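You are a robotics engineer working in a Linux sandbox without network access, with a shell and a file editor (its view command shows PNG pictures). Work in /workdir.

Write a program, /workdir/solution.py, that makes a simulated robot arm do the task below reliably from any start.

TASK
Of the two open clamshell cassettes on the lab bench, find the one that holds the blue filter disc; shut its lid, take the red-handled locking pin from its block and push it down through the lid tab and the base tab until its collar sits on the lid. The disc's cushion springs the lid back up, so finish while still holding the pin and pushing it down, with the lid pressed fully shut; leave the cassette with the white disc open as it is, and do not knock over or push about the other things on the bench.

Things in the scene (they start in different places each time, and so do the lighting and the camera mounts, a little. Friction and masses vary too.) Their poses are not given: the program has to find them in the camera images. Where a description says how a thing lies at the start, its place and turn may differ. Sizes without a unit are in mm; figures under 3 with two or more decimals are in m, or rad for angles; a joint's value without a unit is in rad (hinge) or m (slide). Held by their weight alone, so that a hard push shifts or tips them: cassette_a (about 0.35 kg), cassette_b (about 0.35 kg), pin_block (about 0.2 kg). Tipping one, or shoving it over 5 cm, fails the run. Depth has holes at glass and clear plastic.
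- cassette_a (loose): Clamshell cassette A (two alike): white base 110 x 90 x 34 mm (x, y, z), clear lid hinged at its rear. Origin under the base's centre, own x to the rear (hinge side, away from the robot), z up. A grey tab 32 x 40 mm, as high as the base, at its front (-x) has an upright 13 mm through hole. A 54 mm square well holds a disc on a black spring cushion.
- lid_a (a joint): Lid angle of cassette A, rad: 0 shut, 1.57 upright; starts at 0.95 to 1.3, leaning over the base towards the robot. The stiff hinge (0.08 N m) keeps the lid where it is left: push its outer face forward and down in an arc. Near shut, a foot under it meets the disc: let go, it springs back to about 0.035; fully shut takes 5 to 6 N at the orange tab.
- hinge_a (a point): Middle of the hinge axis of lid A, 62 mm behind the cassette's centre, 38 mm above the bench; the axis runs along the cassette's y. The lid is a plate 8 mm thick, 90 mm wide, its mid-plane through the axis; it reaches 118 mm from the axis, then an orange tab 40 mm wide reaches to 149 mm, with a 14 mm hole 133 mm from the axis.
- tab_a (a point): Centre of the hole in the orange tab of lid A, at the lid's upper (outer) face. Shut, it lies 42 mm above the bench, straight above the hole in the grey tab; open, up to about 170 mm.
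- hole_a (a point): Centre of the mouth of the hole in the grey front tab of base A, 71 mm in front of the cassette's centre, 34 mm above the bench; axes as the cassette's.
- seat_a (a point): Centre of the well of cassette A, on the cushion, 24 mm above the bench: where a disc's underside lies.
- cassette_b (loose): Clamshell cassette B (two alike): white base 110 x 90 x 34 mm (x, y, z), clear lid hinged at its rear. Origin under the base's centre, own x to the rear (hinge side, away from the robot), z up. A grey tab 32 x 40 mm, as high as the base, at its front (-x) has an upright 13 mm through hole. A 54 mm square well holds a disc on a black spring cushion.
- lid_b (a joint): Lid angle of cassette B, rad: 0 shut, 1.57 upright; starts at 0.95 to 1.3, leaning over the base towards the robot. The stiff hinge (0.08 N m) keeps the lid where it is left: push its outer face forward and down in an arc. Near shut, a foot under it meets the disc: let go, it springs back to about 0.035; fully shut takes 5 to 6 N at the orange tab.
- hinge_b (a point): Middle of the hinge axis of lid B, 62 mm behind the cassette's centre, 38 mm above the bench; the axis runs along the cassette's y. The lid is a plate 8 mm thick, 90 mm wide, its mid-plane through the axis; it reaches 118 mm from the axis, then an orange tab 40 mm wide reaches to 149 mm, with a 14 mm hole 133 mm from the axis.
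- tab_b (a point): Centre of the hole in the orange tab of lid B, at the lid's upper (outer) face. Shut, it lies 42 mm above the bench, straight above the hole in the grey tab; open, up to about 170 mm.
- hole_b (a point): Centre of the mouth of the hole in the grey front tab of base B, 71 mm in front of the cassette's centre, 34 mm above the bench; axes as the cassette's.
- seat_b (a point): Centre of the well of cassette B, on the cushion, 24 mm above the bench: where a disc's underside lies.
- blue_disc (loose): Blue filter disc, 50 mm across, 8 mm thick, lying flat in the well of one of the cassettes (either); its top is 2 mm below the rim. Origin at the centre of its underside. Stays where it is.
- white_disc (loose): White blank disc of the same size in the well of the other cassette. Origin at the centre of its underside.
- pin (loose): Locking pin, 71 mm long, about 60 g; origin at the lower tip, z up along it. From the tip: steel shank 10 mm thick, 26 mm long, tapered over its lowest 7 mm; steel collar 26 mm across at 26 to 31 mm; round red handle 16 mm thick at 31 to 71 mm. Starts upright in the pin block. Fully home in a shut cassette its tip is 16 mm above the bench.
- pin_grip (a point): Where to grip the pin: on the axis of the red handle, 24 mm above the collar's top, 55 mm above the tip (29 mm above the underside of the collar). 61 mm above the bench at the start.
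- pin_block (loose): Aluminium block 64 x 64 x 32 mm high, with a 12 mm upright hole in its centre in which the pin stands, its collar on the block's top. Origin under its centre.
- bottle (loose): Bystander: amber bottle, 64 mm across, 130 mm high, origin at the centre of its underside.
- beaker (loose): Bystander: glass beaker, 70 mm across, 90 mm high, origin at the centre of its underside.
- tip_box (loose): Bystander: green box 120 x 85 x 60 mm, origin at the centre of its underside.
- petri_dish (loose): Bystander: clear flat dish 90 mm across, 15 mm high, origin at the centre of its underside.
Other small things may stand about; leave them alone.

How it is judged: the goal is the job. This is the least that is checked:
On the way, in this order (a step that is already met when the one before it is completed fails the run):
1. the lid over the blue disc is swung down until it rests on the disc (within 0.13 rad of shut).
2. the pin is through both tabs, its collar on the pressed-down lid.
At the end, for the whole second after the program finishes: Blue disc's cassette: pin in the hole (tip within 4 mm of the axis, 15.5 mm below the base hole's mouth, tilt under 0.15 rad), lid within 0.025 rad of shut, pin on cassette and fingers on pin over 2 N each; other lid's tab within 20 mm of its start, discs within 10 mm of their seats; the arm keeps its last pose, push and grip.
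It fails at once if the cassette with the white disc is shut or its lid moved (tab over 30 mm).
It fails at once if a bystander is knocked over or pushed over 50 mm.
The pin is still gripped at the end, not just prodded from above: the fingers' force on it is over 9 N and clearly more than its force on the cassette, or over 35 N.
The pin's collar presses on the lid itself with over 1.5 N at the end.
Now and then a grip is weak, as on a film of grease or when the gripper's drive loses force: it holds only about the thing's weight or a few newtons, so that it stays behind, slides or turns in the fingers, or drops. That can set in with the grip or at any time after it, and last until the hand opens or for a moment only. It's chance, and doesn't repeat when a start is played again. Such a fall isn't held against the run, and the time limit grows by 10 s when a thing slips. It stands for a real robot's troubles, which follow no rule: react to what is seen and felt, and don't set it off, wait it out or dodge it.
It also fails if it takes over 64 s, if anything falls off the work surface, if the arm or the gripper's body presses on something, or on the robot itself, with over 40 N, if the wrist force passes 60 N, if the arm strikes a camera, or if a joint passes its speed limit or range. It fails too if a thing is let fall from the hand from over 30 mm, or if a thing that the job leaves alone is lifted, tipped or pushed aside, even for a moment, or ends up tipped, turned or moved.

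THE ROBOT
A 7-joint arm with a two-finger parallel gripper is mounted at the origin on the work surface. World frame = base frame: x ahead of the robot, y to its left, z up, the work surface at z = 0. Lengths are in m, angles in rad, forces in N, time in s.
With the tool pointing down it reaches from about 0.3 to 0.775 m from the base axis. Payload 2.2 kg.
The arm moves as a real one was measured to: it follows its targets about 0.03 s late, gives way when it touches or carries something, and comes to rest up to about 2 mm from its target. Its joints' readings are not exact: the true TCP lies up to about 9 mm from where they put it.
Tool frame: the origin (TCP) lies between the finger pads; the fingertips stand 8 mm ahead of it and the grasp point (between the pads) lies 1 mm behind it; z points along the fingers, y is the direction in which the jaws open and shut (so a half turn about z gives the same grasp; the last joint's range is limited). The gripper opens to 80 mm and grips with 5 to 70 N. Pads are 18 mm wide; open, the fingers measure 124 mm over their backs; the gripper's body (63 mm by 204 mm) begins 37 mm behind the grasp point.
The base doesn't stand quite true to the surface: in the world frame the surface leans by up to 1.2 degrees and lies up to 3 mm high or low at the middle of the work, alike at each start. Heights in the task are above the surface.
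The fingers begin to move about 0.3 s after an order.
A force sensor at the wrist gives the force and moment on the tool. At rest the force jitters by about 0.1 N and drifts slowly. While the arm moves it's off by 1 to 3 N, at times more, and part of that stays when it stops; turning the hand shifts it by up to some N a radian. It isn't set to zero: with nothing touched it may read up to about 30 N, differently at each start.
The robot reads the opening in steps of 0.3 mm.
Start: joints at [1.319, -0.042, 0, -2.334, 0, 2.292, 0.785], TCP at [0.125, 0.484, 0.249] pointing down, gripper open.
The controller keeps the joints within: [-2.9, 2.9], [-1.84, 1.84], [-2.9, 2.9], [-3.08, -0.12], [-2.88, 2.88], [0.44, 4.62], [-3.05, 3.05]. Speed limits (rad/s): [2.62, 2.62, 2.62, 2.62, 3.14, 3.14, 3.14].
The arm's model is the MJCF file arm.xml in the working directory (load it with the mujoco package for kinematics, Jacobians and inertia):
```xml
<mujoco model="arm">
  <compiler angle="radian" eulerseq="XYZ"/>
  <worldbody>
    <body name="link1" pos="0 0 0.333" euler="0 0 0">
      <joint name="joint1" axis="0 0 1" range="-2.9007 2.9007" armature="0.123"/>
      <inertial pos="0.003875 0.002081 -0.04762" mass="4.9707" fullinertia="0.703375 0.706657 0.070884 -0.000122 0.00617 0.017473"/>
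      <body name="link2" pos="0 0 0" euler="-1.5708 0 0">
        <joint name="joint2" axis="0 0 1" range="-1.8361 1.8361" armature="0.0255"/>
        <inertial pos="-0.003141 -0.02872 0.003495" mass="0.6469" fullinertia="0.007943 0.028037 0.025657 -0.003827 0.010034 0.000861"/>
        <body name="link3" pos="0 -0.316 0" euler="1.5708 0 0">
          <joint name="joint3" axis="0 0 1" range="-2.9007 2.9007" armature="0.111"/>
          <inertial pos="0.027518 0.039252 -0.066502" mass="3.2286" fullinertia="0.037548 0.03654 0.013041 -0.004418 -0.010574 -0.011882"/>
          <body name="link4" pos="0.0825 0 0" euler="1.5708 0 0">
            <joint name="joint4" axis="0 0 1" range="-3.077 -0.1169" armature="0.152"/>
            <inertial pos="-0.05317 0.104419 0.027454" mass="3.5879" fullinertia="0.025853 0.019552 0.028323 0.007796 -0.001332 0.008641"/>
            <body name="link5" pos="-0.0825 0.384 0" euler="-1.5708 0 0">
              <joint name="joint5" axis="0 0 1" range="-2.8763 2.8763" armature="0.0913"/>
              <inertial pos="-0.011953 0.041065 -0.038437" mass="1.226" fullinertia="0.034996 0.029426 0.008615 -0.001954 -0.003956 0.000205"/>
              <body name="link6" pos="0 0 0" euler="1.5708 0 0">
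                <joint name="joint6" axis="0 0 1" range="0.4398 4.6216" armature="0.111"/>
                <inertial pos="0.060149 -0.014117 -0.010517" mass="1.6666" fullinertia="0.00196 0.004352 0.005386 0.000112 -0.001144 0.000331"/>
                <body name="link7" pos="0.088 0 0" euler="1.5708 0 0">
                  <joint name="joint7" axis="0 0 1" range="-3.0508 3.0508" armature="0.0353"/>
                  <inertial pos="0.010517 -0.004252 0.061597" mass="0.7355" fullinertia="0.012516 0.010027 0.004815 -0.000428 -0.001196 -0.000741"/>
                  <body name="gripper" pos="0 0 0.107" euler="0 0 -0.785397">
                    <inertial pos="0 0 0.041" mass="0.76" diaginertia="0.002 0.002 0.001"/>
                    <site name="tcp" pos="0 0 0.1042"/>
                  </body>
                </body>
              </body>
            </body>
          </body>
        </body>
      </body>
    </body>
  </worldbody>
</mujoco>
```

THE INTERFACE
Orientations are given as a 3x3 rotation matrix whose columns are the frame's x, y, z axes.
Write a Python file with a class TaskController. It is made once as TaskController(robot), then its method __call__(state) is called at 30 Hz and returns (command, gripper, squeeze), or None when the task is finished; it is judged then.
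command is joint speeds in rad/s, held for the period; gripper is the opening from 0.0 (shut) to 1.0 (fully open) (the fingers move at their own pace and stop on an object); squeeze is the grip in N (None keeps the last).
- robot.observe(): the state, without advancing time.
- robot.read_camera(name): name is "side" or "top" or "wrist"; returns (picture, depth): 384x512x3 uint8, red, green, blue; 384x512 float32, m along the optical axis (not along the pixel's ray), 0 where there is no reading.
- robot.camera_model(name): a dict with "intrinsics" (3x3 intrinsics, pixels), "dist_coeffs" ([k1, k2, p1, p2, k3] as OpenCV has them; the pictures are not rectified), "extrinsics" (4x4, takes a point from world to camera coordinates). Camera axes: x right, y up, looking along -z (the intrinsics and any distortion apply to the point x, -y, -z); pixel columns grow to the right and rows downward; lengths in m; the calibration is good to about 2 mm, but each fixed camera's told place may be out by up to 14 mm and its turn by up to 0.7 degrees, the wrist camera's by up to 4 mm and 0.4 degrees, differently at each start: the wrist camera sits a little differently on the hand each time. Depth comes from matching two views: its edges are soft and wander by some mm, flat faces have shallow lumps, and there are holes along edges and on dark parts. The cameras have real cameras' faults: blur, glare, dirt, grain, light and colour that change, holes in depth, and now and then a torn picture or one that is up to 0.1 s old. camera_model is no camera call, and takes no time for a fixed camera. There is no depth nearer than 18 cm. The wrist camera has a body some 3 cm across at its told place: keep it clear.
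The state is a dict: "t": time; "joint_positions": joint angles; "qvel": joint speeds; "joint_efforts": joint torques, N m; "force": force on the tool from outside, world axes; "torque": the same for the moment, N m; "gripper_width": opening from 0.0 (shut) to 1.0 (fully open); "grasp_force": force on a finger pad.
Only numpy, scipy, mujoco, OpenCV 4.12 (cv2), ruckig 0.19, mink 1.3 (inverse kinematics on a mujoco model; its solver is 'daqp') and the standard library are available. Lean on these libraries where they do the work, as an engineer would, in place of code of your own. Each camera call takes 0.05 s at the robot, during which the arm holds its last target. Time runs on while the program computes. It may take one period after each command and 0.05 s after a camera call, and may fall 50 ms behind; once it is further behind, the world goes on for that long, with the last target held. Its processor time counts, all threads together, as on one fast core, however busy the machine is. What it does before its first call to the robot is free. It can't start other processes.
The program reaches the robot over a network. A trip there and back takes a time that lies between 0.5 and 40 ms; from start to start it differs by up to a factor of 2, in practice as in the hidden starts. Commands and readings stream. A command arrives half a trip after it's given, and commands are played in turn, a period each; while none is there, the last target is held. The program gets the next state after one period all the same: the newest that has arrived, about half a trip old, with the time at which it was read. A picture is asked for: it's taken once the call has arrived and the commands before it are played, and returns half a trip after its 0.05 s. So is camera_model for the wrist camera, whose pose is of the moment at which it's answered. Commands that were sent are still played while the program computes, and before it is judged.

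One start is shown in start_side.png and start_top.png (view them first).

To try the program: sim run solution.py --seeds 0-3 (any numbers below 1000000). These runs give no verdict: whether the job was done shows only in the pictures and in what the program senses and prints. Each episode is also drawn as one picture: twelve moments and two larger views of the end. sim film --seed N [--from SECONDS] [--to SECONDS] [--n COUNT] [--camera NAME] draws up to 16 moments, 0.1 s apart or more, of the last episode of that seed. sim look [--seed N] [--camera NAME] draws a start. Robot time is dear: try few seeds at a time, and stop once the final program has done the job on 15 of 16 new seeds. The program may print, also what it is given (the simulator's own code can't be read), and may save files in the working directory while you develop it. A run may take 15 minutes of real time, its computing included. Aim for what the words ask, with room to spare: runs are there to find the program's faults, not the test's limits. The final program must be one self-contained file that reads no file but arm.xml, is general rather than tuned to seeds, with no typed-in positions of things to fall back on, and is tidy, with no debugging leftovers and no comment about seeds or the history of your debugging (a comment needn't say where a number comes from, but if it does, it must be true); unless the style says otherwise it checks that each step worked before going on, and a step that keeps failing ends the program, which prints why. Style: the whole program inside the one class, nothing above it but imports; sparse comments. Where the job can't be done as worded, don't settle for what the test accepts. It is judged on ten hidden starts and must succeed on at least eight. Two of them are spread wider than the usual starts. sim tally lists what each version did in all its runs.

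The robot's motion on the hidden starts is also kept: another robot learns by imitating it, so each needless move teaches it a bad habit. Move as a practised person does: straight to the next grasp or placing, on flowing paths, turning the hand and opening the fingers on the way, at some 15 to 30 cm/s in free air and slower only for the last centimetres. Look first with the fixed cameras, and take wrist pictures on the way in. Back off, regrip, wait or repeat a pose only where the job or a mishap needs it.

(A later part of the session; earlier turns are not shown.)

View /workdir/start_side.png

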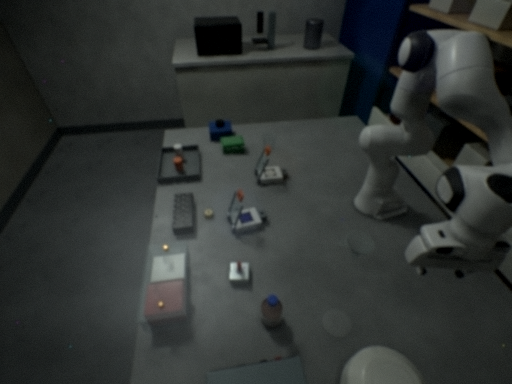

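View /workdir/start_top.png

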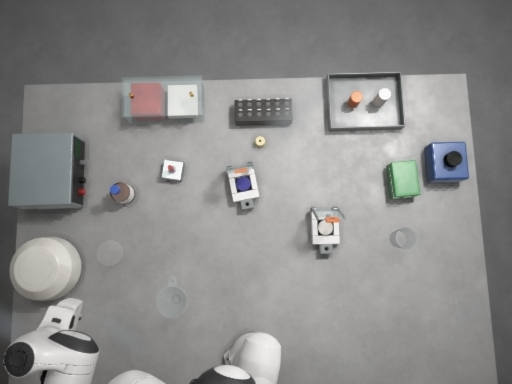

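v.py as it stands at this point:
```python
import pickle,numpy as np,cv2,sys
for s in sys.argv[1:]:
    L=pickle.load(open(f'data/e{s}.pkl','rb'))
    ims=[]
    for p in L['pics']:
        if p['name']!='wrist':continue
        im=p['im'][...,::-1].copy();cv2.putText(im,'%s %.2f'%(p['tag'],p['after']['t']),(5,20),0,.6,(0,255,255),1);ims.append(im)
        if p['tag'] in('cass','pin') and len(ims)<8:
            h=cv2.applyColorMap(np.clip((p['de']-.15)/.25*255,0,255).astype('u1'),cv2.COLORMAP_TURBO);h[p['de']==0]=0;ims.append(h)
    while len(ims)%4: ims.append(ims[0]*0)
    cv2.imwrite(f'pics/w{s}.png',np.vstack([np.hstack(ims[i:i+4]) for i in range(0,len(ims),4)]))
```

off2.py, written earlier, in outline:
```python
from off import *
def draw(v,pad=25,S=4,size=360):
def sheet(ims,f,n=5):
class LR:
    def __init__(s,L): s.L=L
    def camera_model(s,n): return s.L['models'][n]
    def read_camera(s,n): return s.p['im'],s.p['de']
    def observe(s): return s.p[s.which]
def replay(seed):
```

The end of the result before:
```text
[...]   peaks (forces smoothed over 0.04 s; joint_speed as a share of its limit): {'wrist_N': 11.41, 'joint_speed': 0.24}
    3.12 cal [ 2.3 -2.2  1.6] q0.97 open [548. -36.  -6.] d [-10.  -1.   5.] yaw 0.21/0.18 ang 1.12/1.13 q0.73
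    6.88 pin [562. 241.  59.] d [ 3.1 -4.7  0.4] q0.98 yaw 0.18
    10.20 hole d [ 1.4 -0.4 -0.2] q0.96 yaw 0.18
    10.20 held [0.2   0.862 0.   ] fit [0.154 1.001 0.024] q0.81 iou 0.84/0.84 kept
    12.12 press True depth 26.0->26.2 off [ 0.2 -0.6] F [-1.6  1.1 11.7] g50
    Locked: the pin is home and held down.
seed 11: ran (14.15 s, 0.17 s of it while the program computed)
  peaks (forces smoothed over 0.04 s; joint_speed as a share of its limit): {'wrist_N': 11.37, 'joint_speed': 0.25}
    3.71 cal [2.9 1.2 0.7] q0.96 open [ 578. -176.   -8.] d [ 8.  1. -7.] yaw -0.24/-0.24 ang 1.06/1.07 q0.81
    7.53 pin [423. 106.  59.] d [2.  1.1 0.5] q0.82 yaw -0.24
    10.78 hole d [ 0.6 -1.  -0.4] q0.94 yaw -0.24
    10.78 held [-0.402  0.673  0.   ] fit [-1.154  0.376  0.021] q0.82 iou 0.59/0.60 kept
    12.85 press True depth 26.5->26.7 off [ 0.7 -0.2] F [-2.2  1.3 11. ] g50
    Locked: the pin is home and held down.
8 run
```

```bash
cd /workdir; python plot.py 4 5 8 9 11; python v.py 9
```

View /workdir/pics/a.png

View /workdir/pics/b.png

View /workdir/pics/w9.png

```text
4 cpu [(1, 10.6), (4, 8.0), (23, 6.4), (52, 3.3), (74, 9.2), (198, 0.0)]
5 cpu [(1, 11.7), (4, 5.6), (23, 7.2), (35, 10.3), (50, 3.7), (214, 0.0)]
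8 cpu [(2, 5.3), (7, 8.2), (28, 6.6), (37, 9.7), (39, 3.4), (174, 0.0)]
9 cpu [(28, 10.0), (32, 9.9), (34, 9.6), (45, 4.1), (94, 18.5), (193, 0.0)]
11 cpu [(3, 5.7), (3, 9.1), (22, 7.5), (48, 3.7), (94, 10.8), (205, 0.0)]
```

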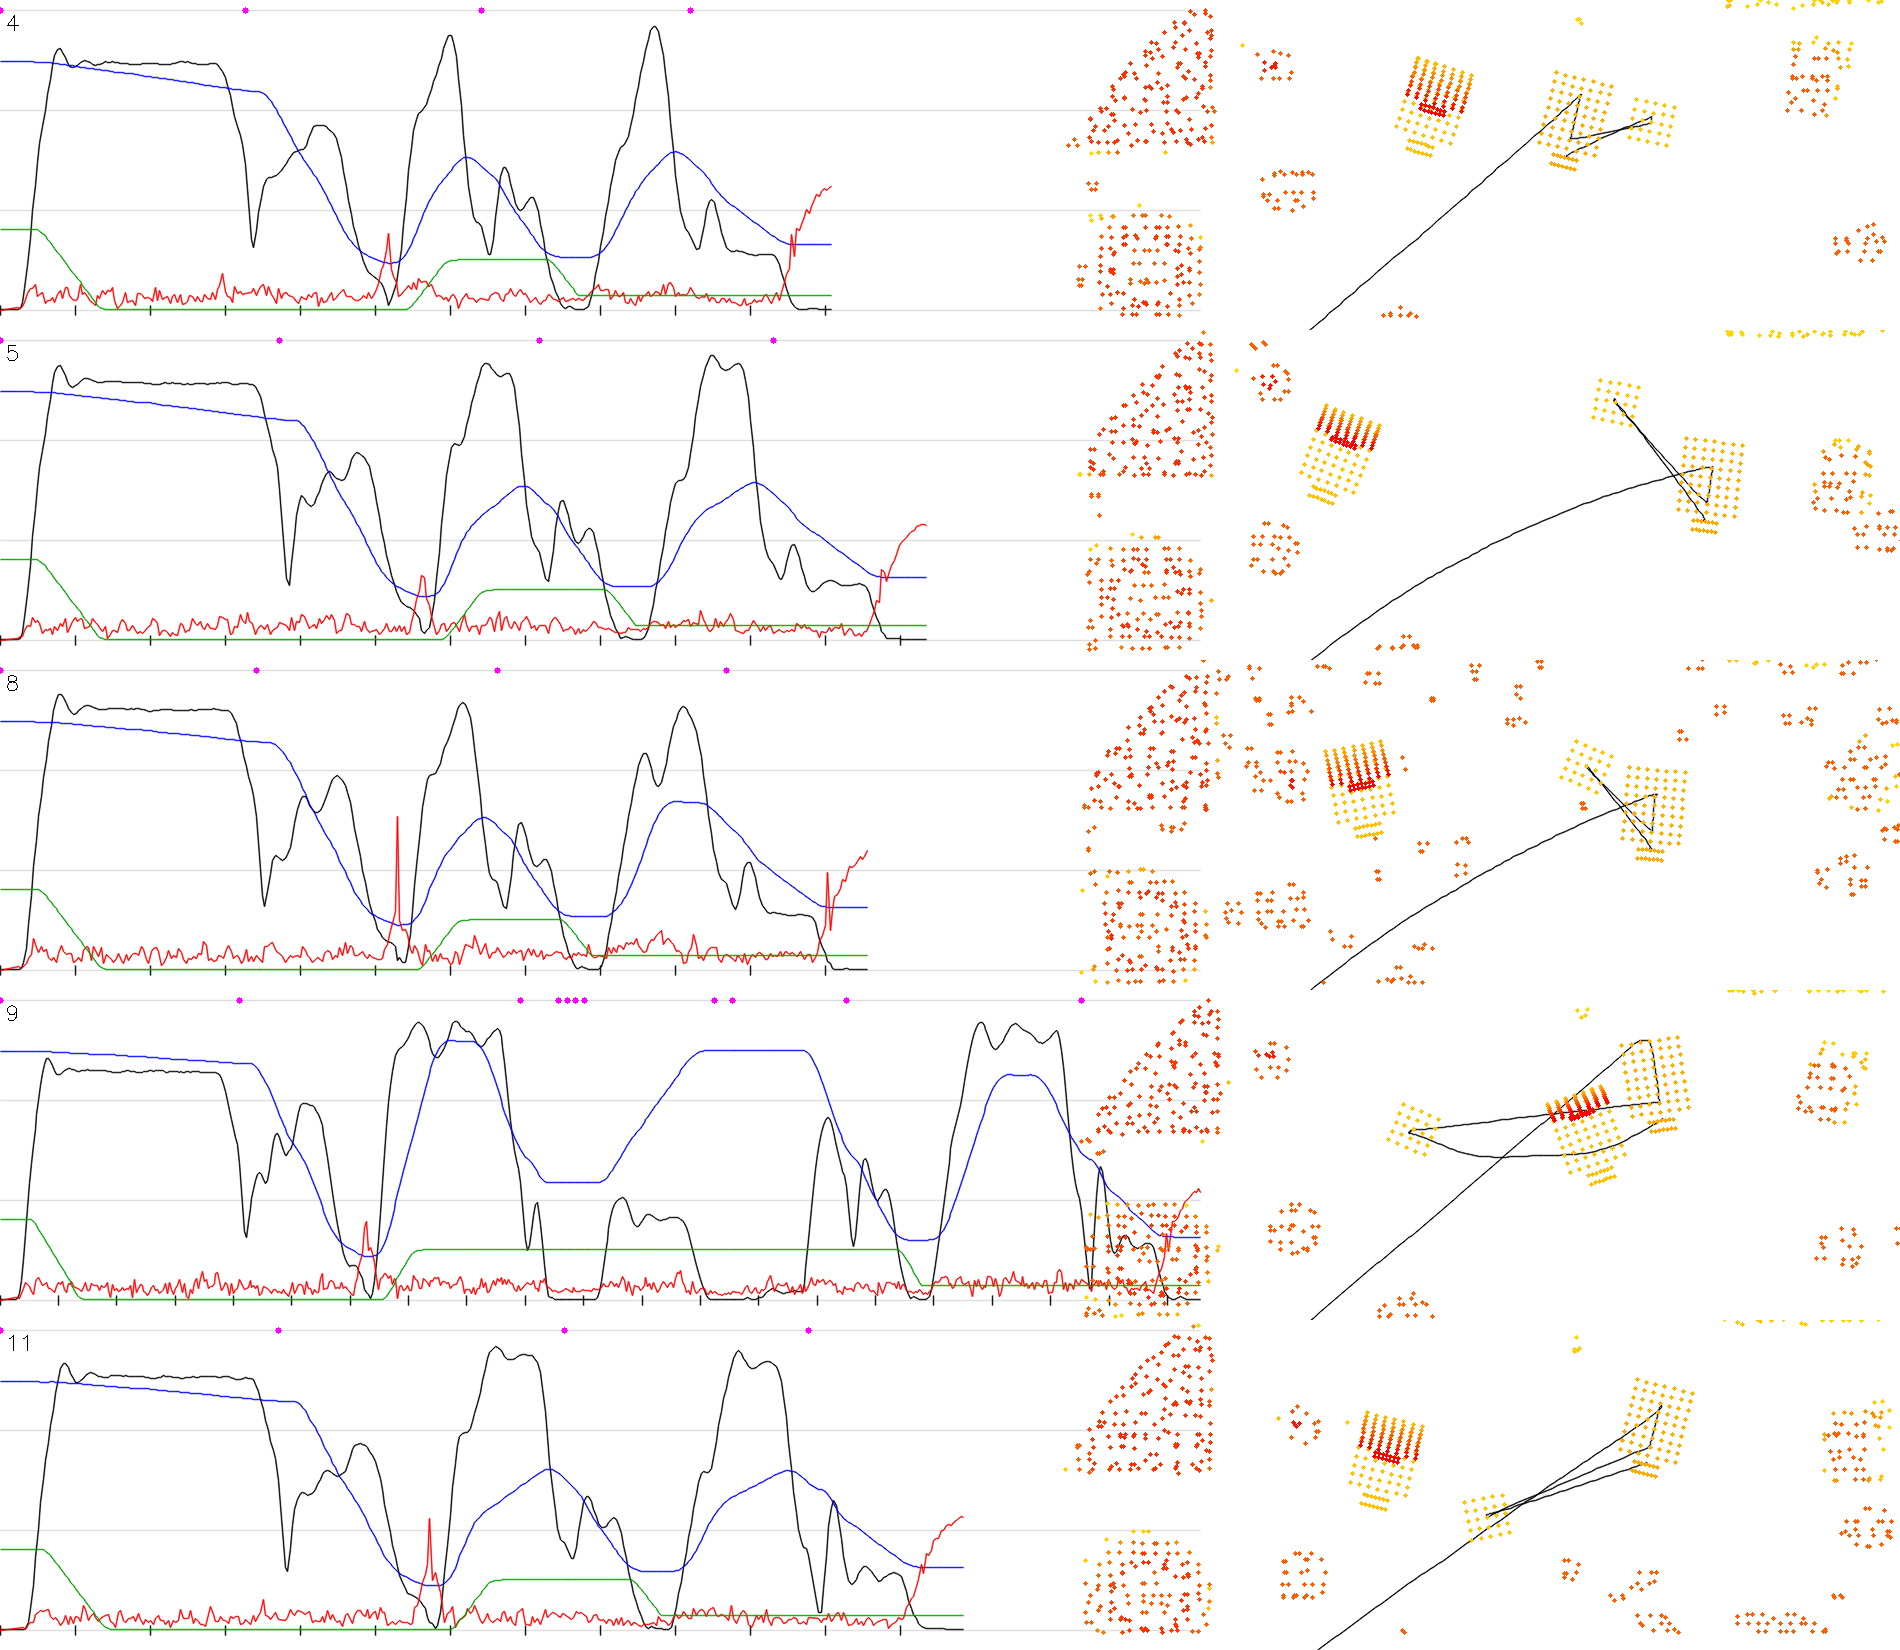

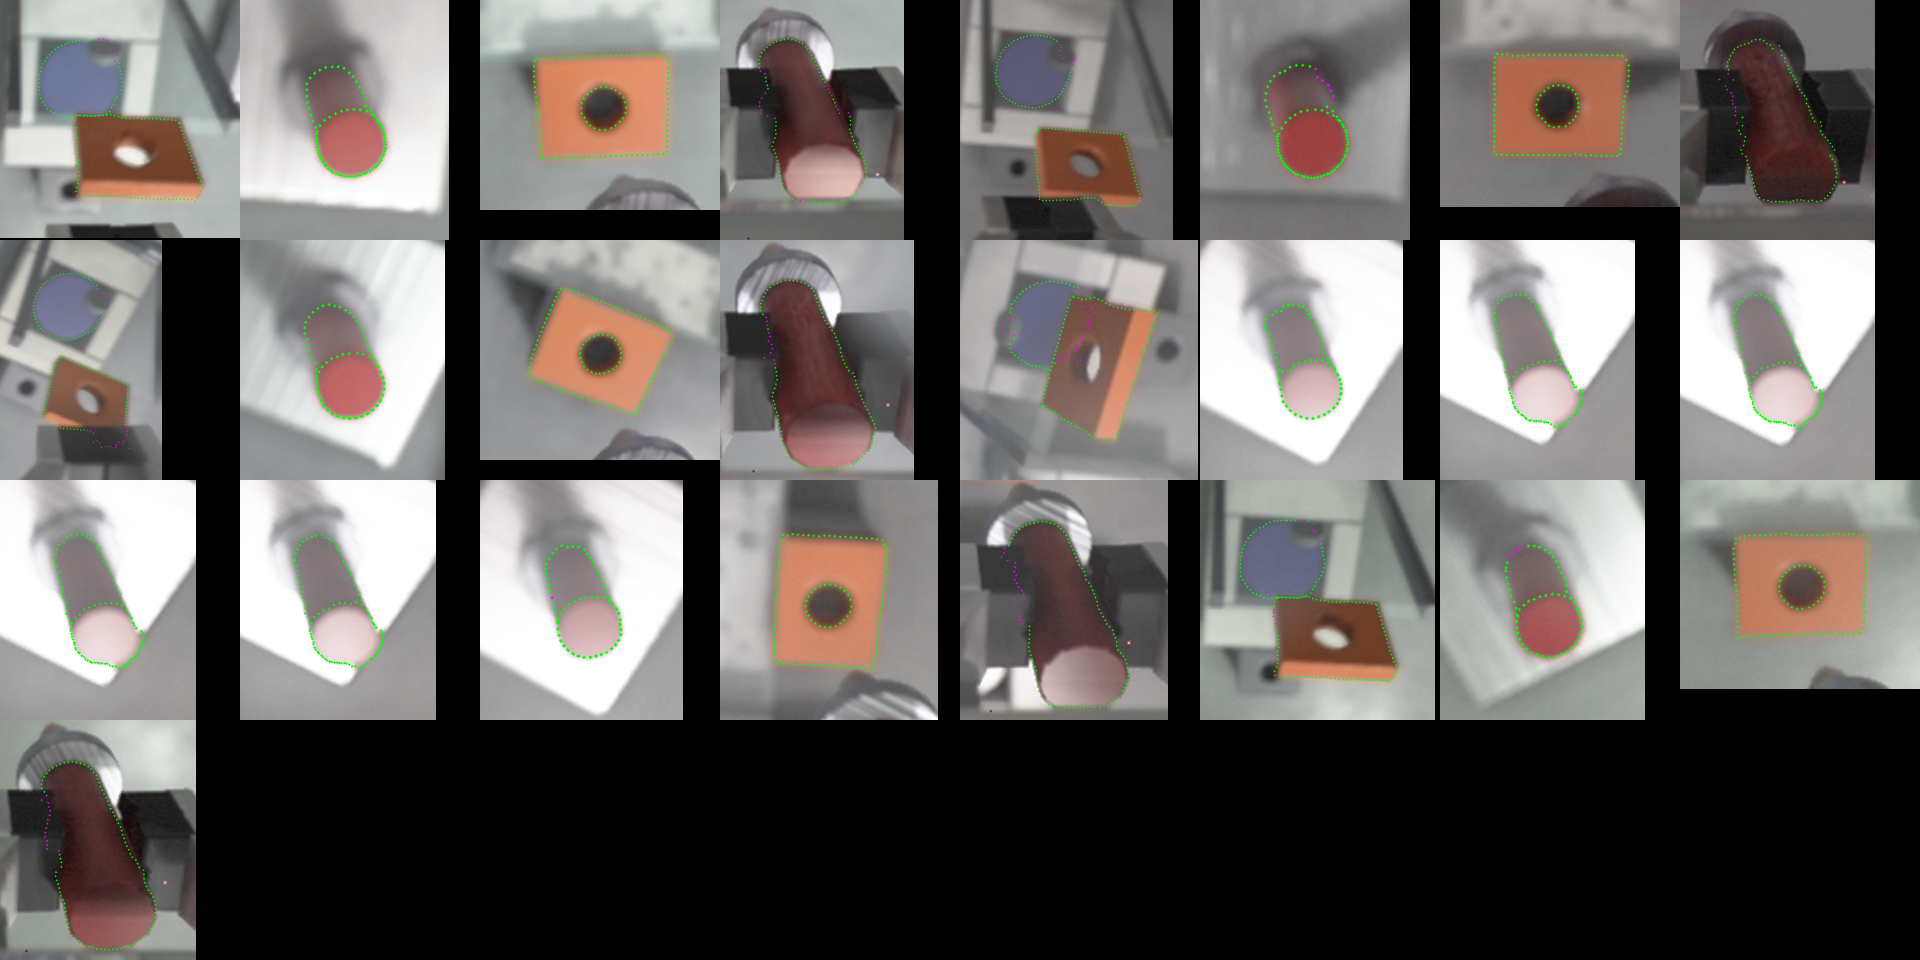

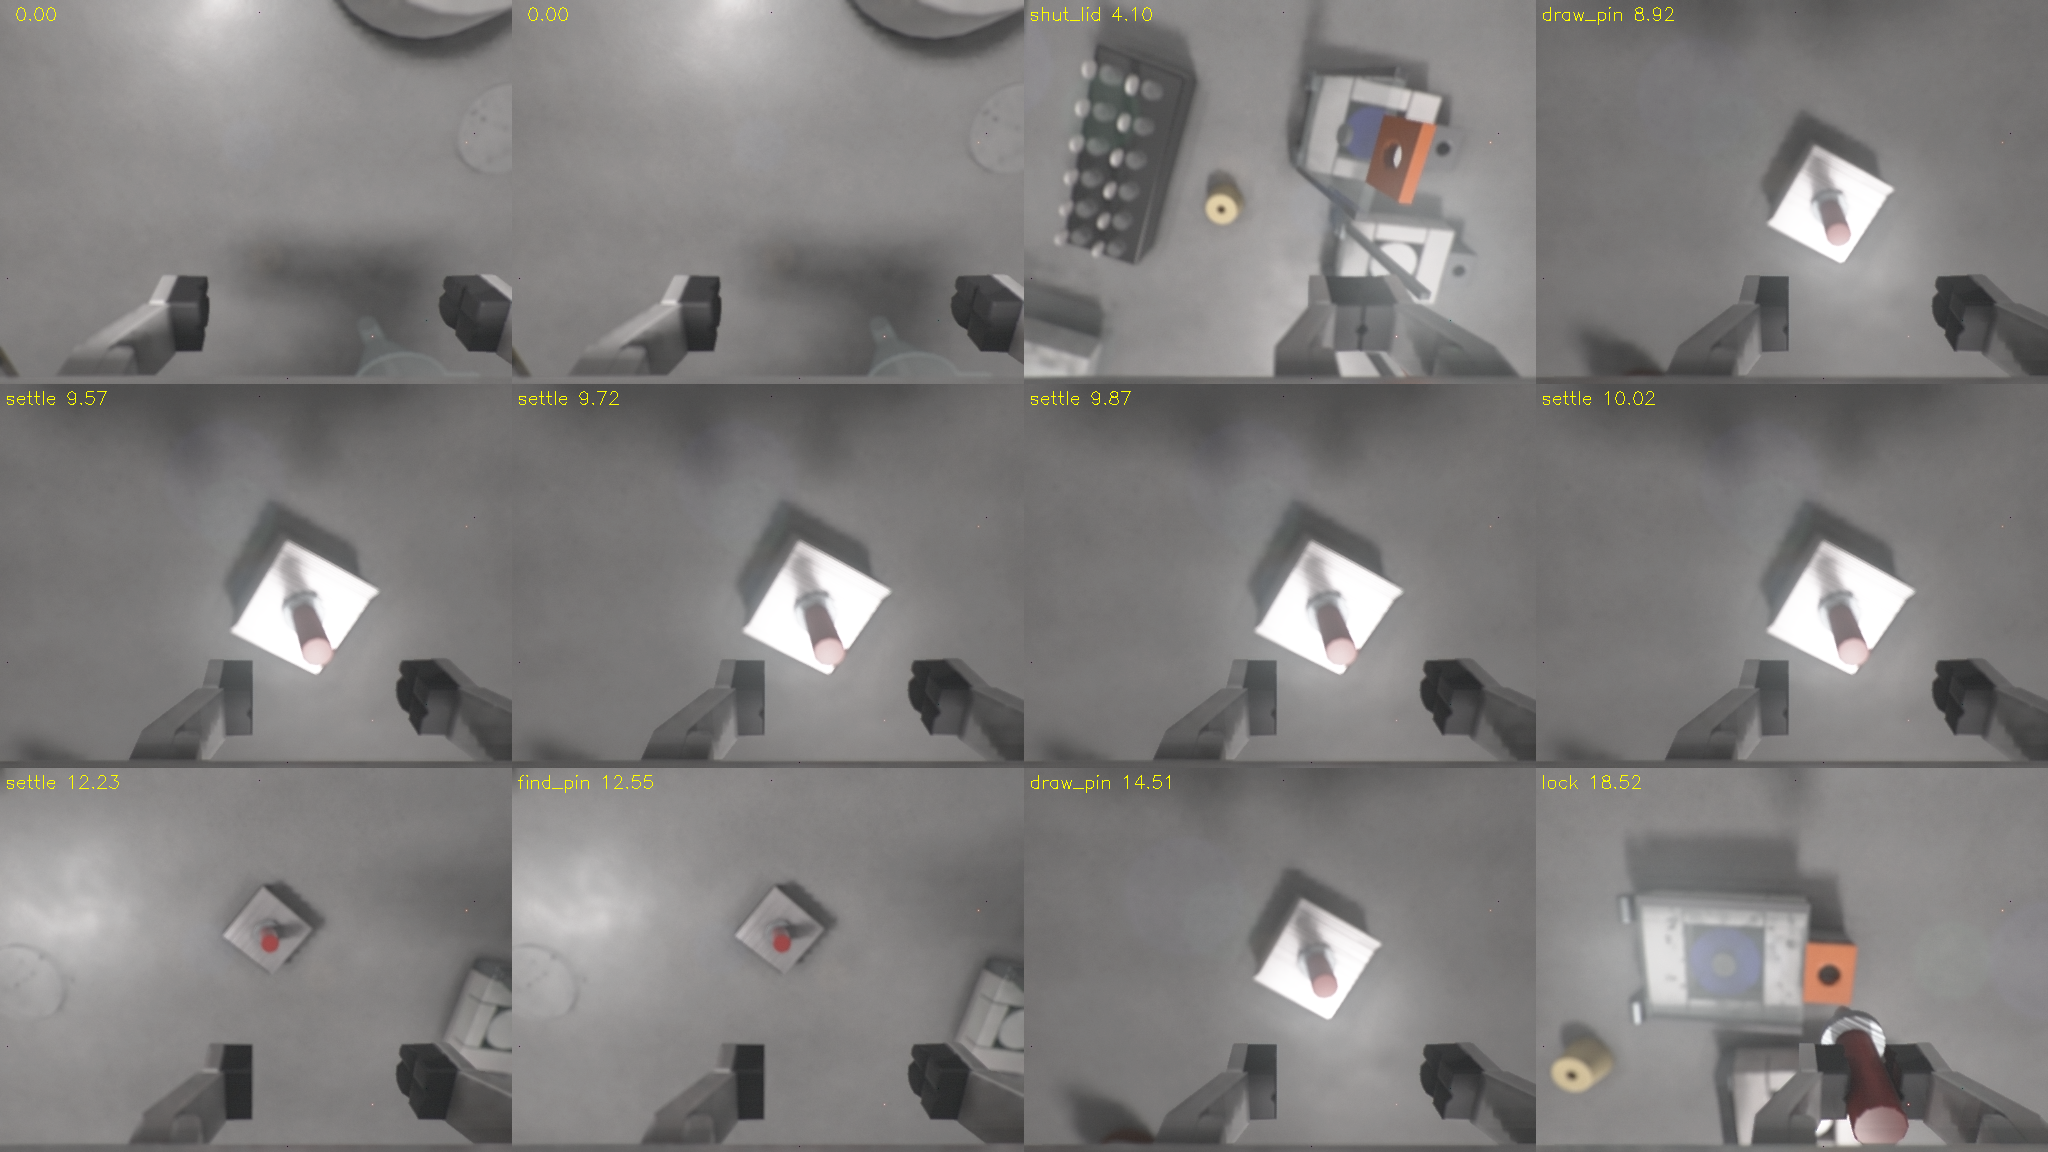

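```bash
cd /workdir; cat > v5.py <<'E'
from off2 import *
from scipy.optimize import least_squares
def rp(s):
    L=pickle.load(open(f'data/e{s}.pkl','rb'));r=LR(L);c=TC(r);c.hand=c.hand_at(L['ticks'][0]['st']['joint_positions']);c.add_lens('wrist');c.add_lens('top')
    r.p=L['pics'][0];c.calibrate()
    def view(p):
        r.p=p;c.hand=c.hand_at(p['before']['joint_positions']);v=c.look(p['name']);v.ok=c.survey(v);return v
    return L,c,view
if __name__=='__main__':
  obs=[];ims=[]
  for s in range(12):
    L,c,view=rp(s);v=view(L['pics'][0]);col=(v.depth[300:,290:330]==0).mean(1)>.9
    row=300+np.argmax(col) if col.any() else None;print(s,row)
    if row: obs.append((c,v,row))
    if s in (8,11,2,5):
        v=view([p for p in L['pics'] if p['name']=='top'][0]);im=v.picture[...,::-1].copy();im[v.depth==0]=(0,0,255);ims.append(cv2.resize(im[60:330],None,fx=1.8,fy=1.8))
  f=lambda p:[c.project(v,c.within(v.hand,[p[0],0,p[1]]))[1]-r for c,v,r in obs]
  r=least_squares(f,[.03,.04],x_scale=.001);print(r.x,r.fun)
  sheet(ims,'pics/a.png',2)
E
python v5.py
```

View /workdir/pics/a.png

```text
0 383
1 378
2 381
3 375
4 352
5 351
6 382
7 372
8 378
9 377
10 370
11 377
[0.017 0.039] [-0.561  0.241  0.102  0.098  0.427 -0.405  0.328  0.992  0.753 -2.042  0.161 -0.077]
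```

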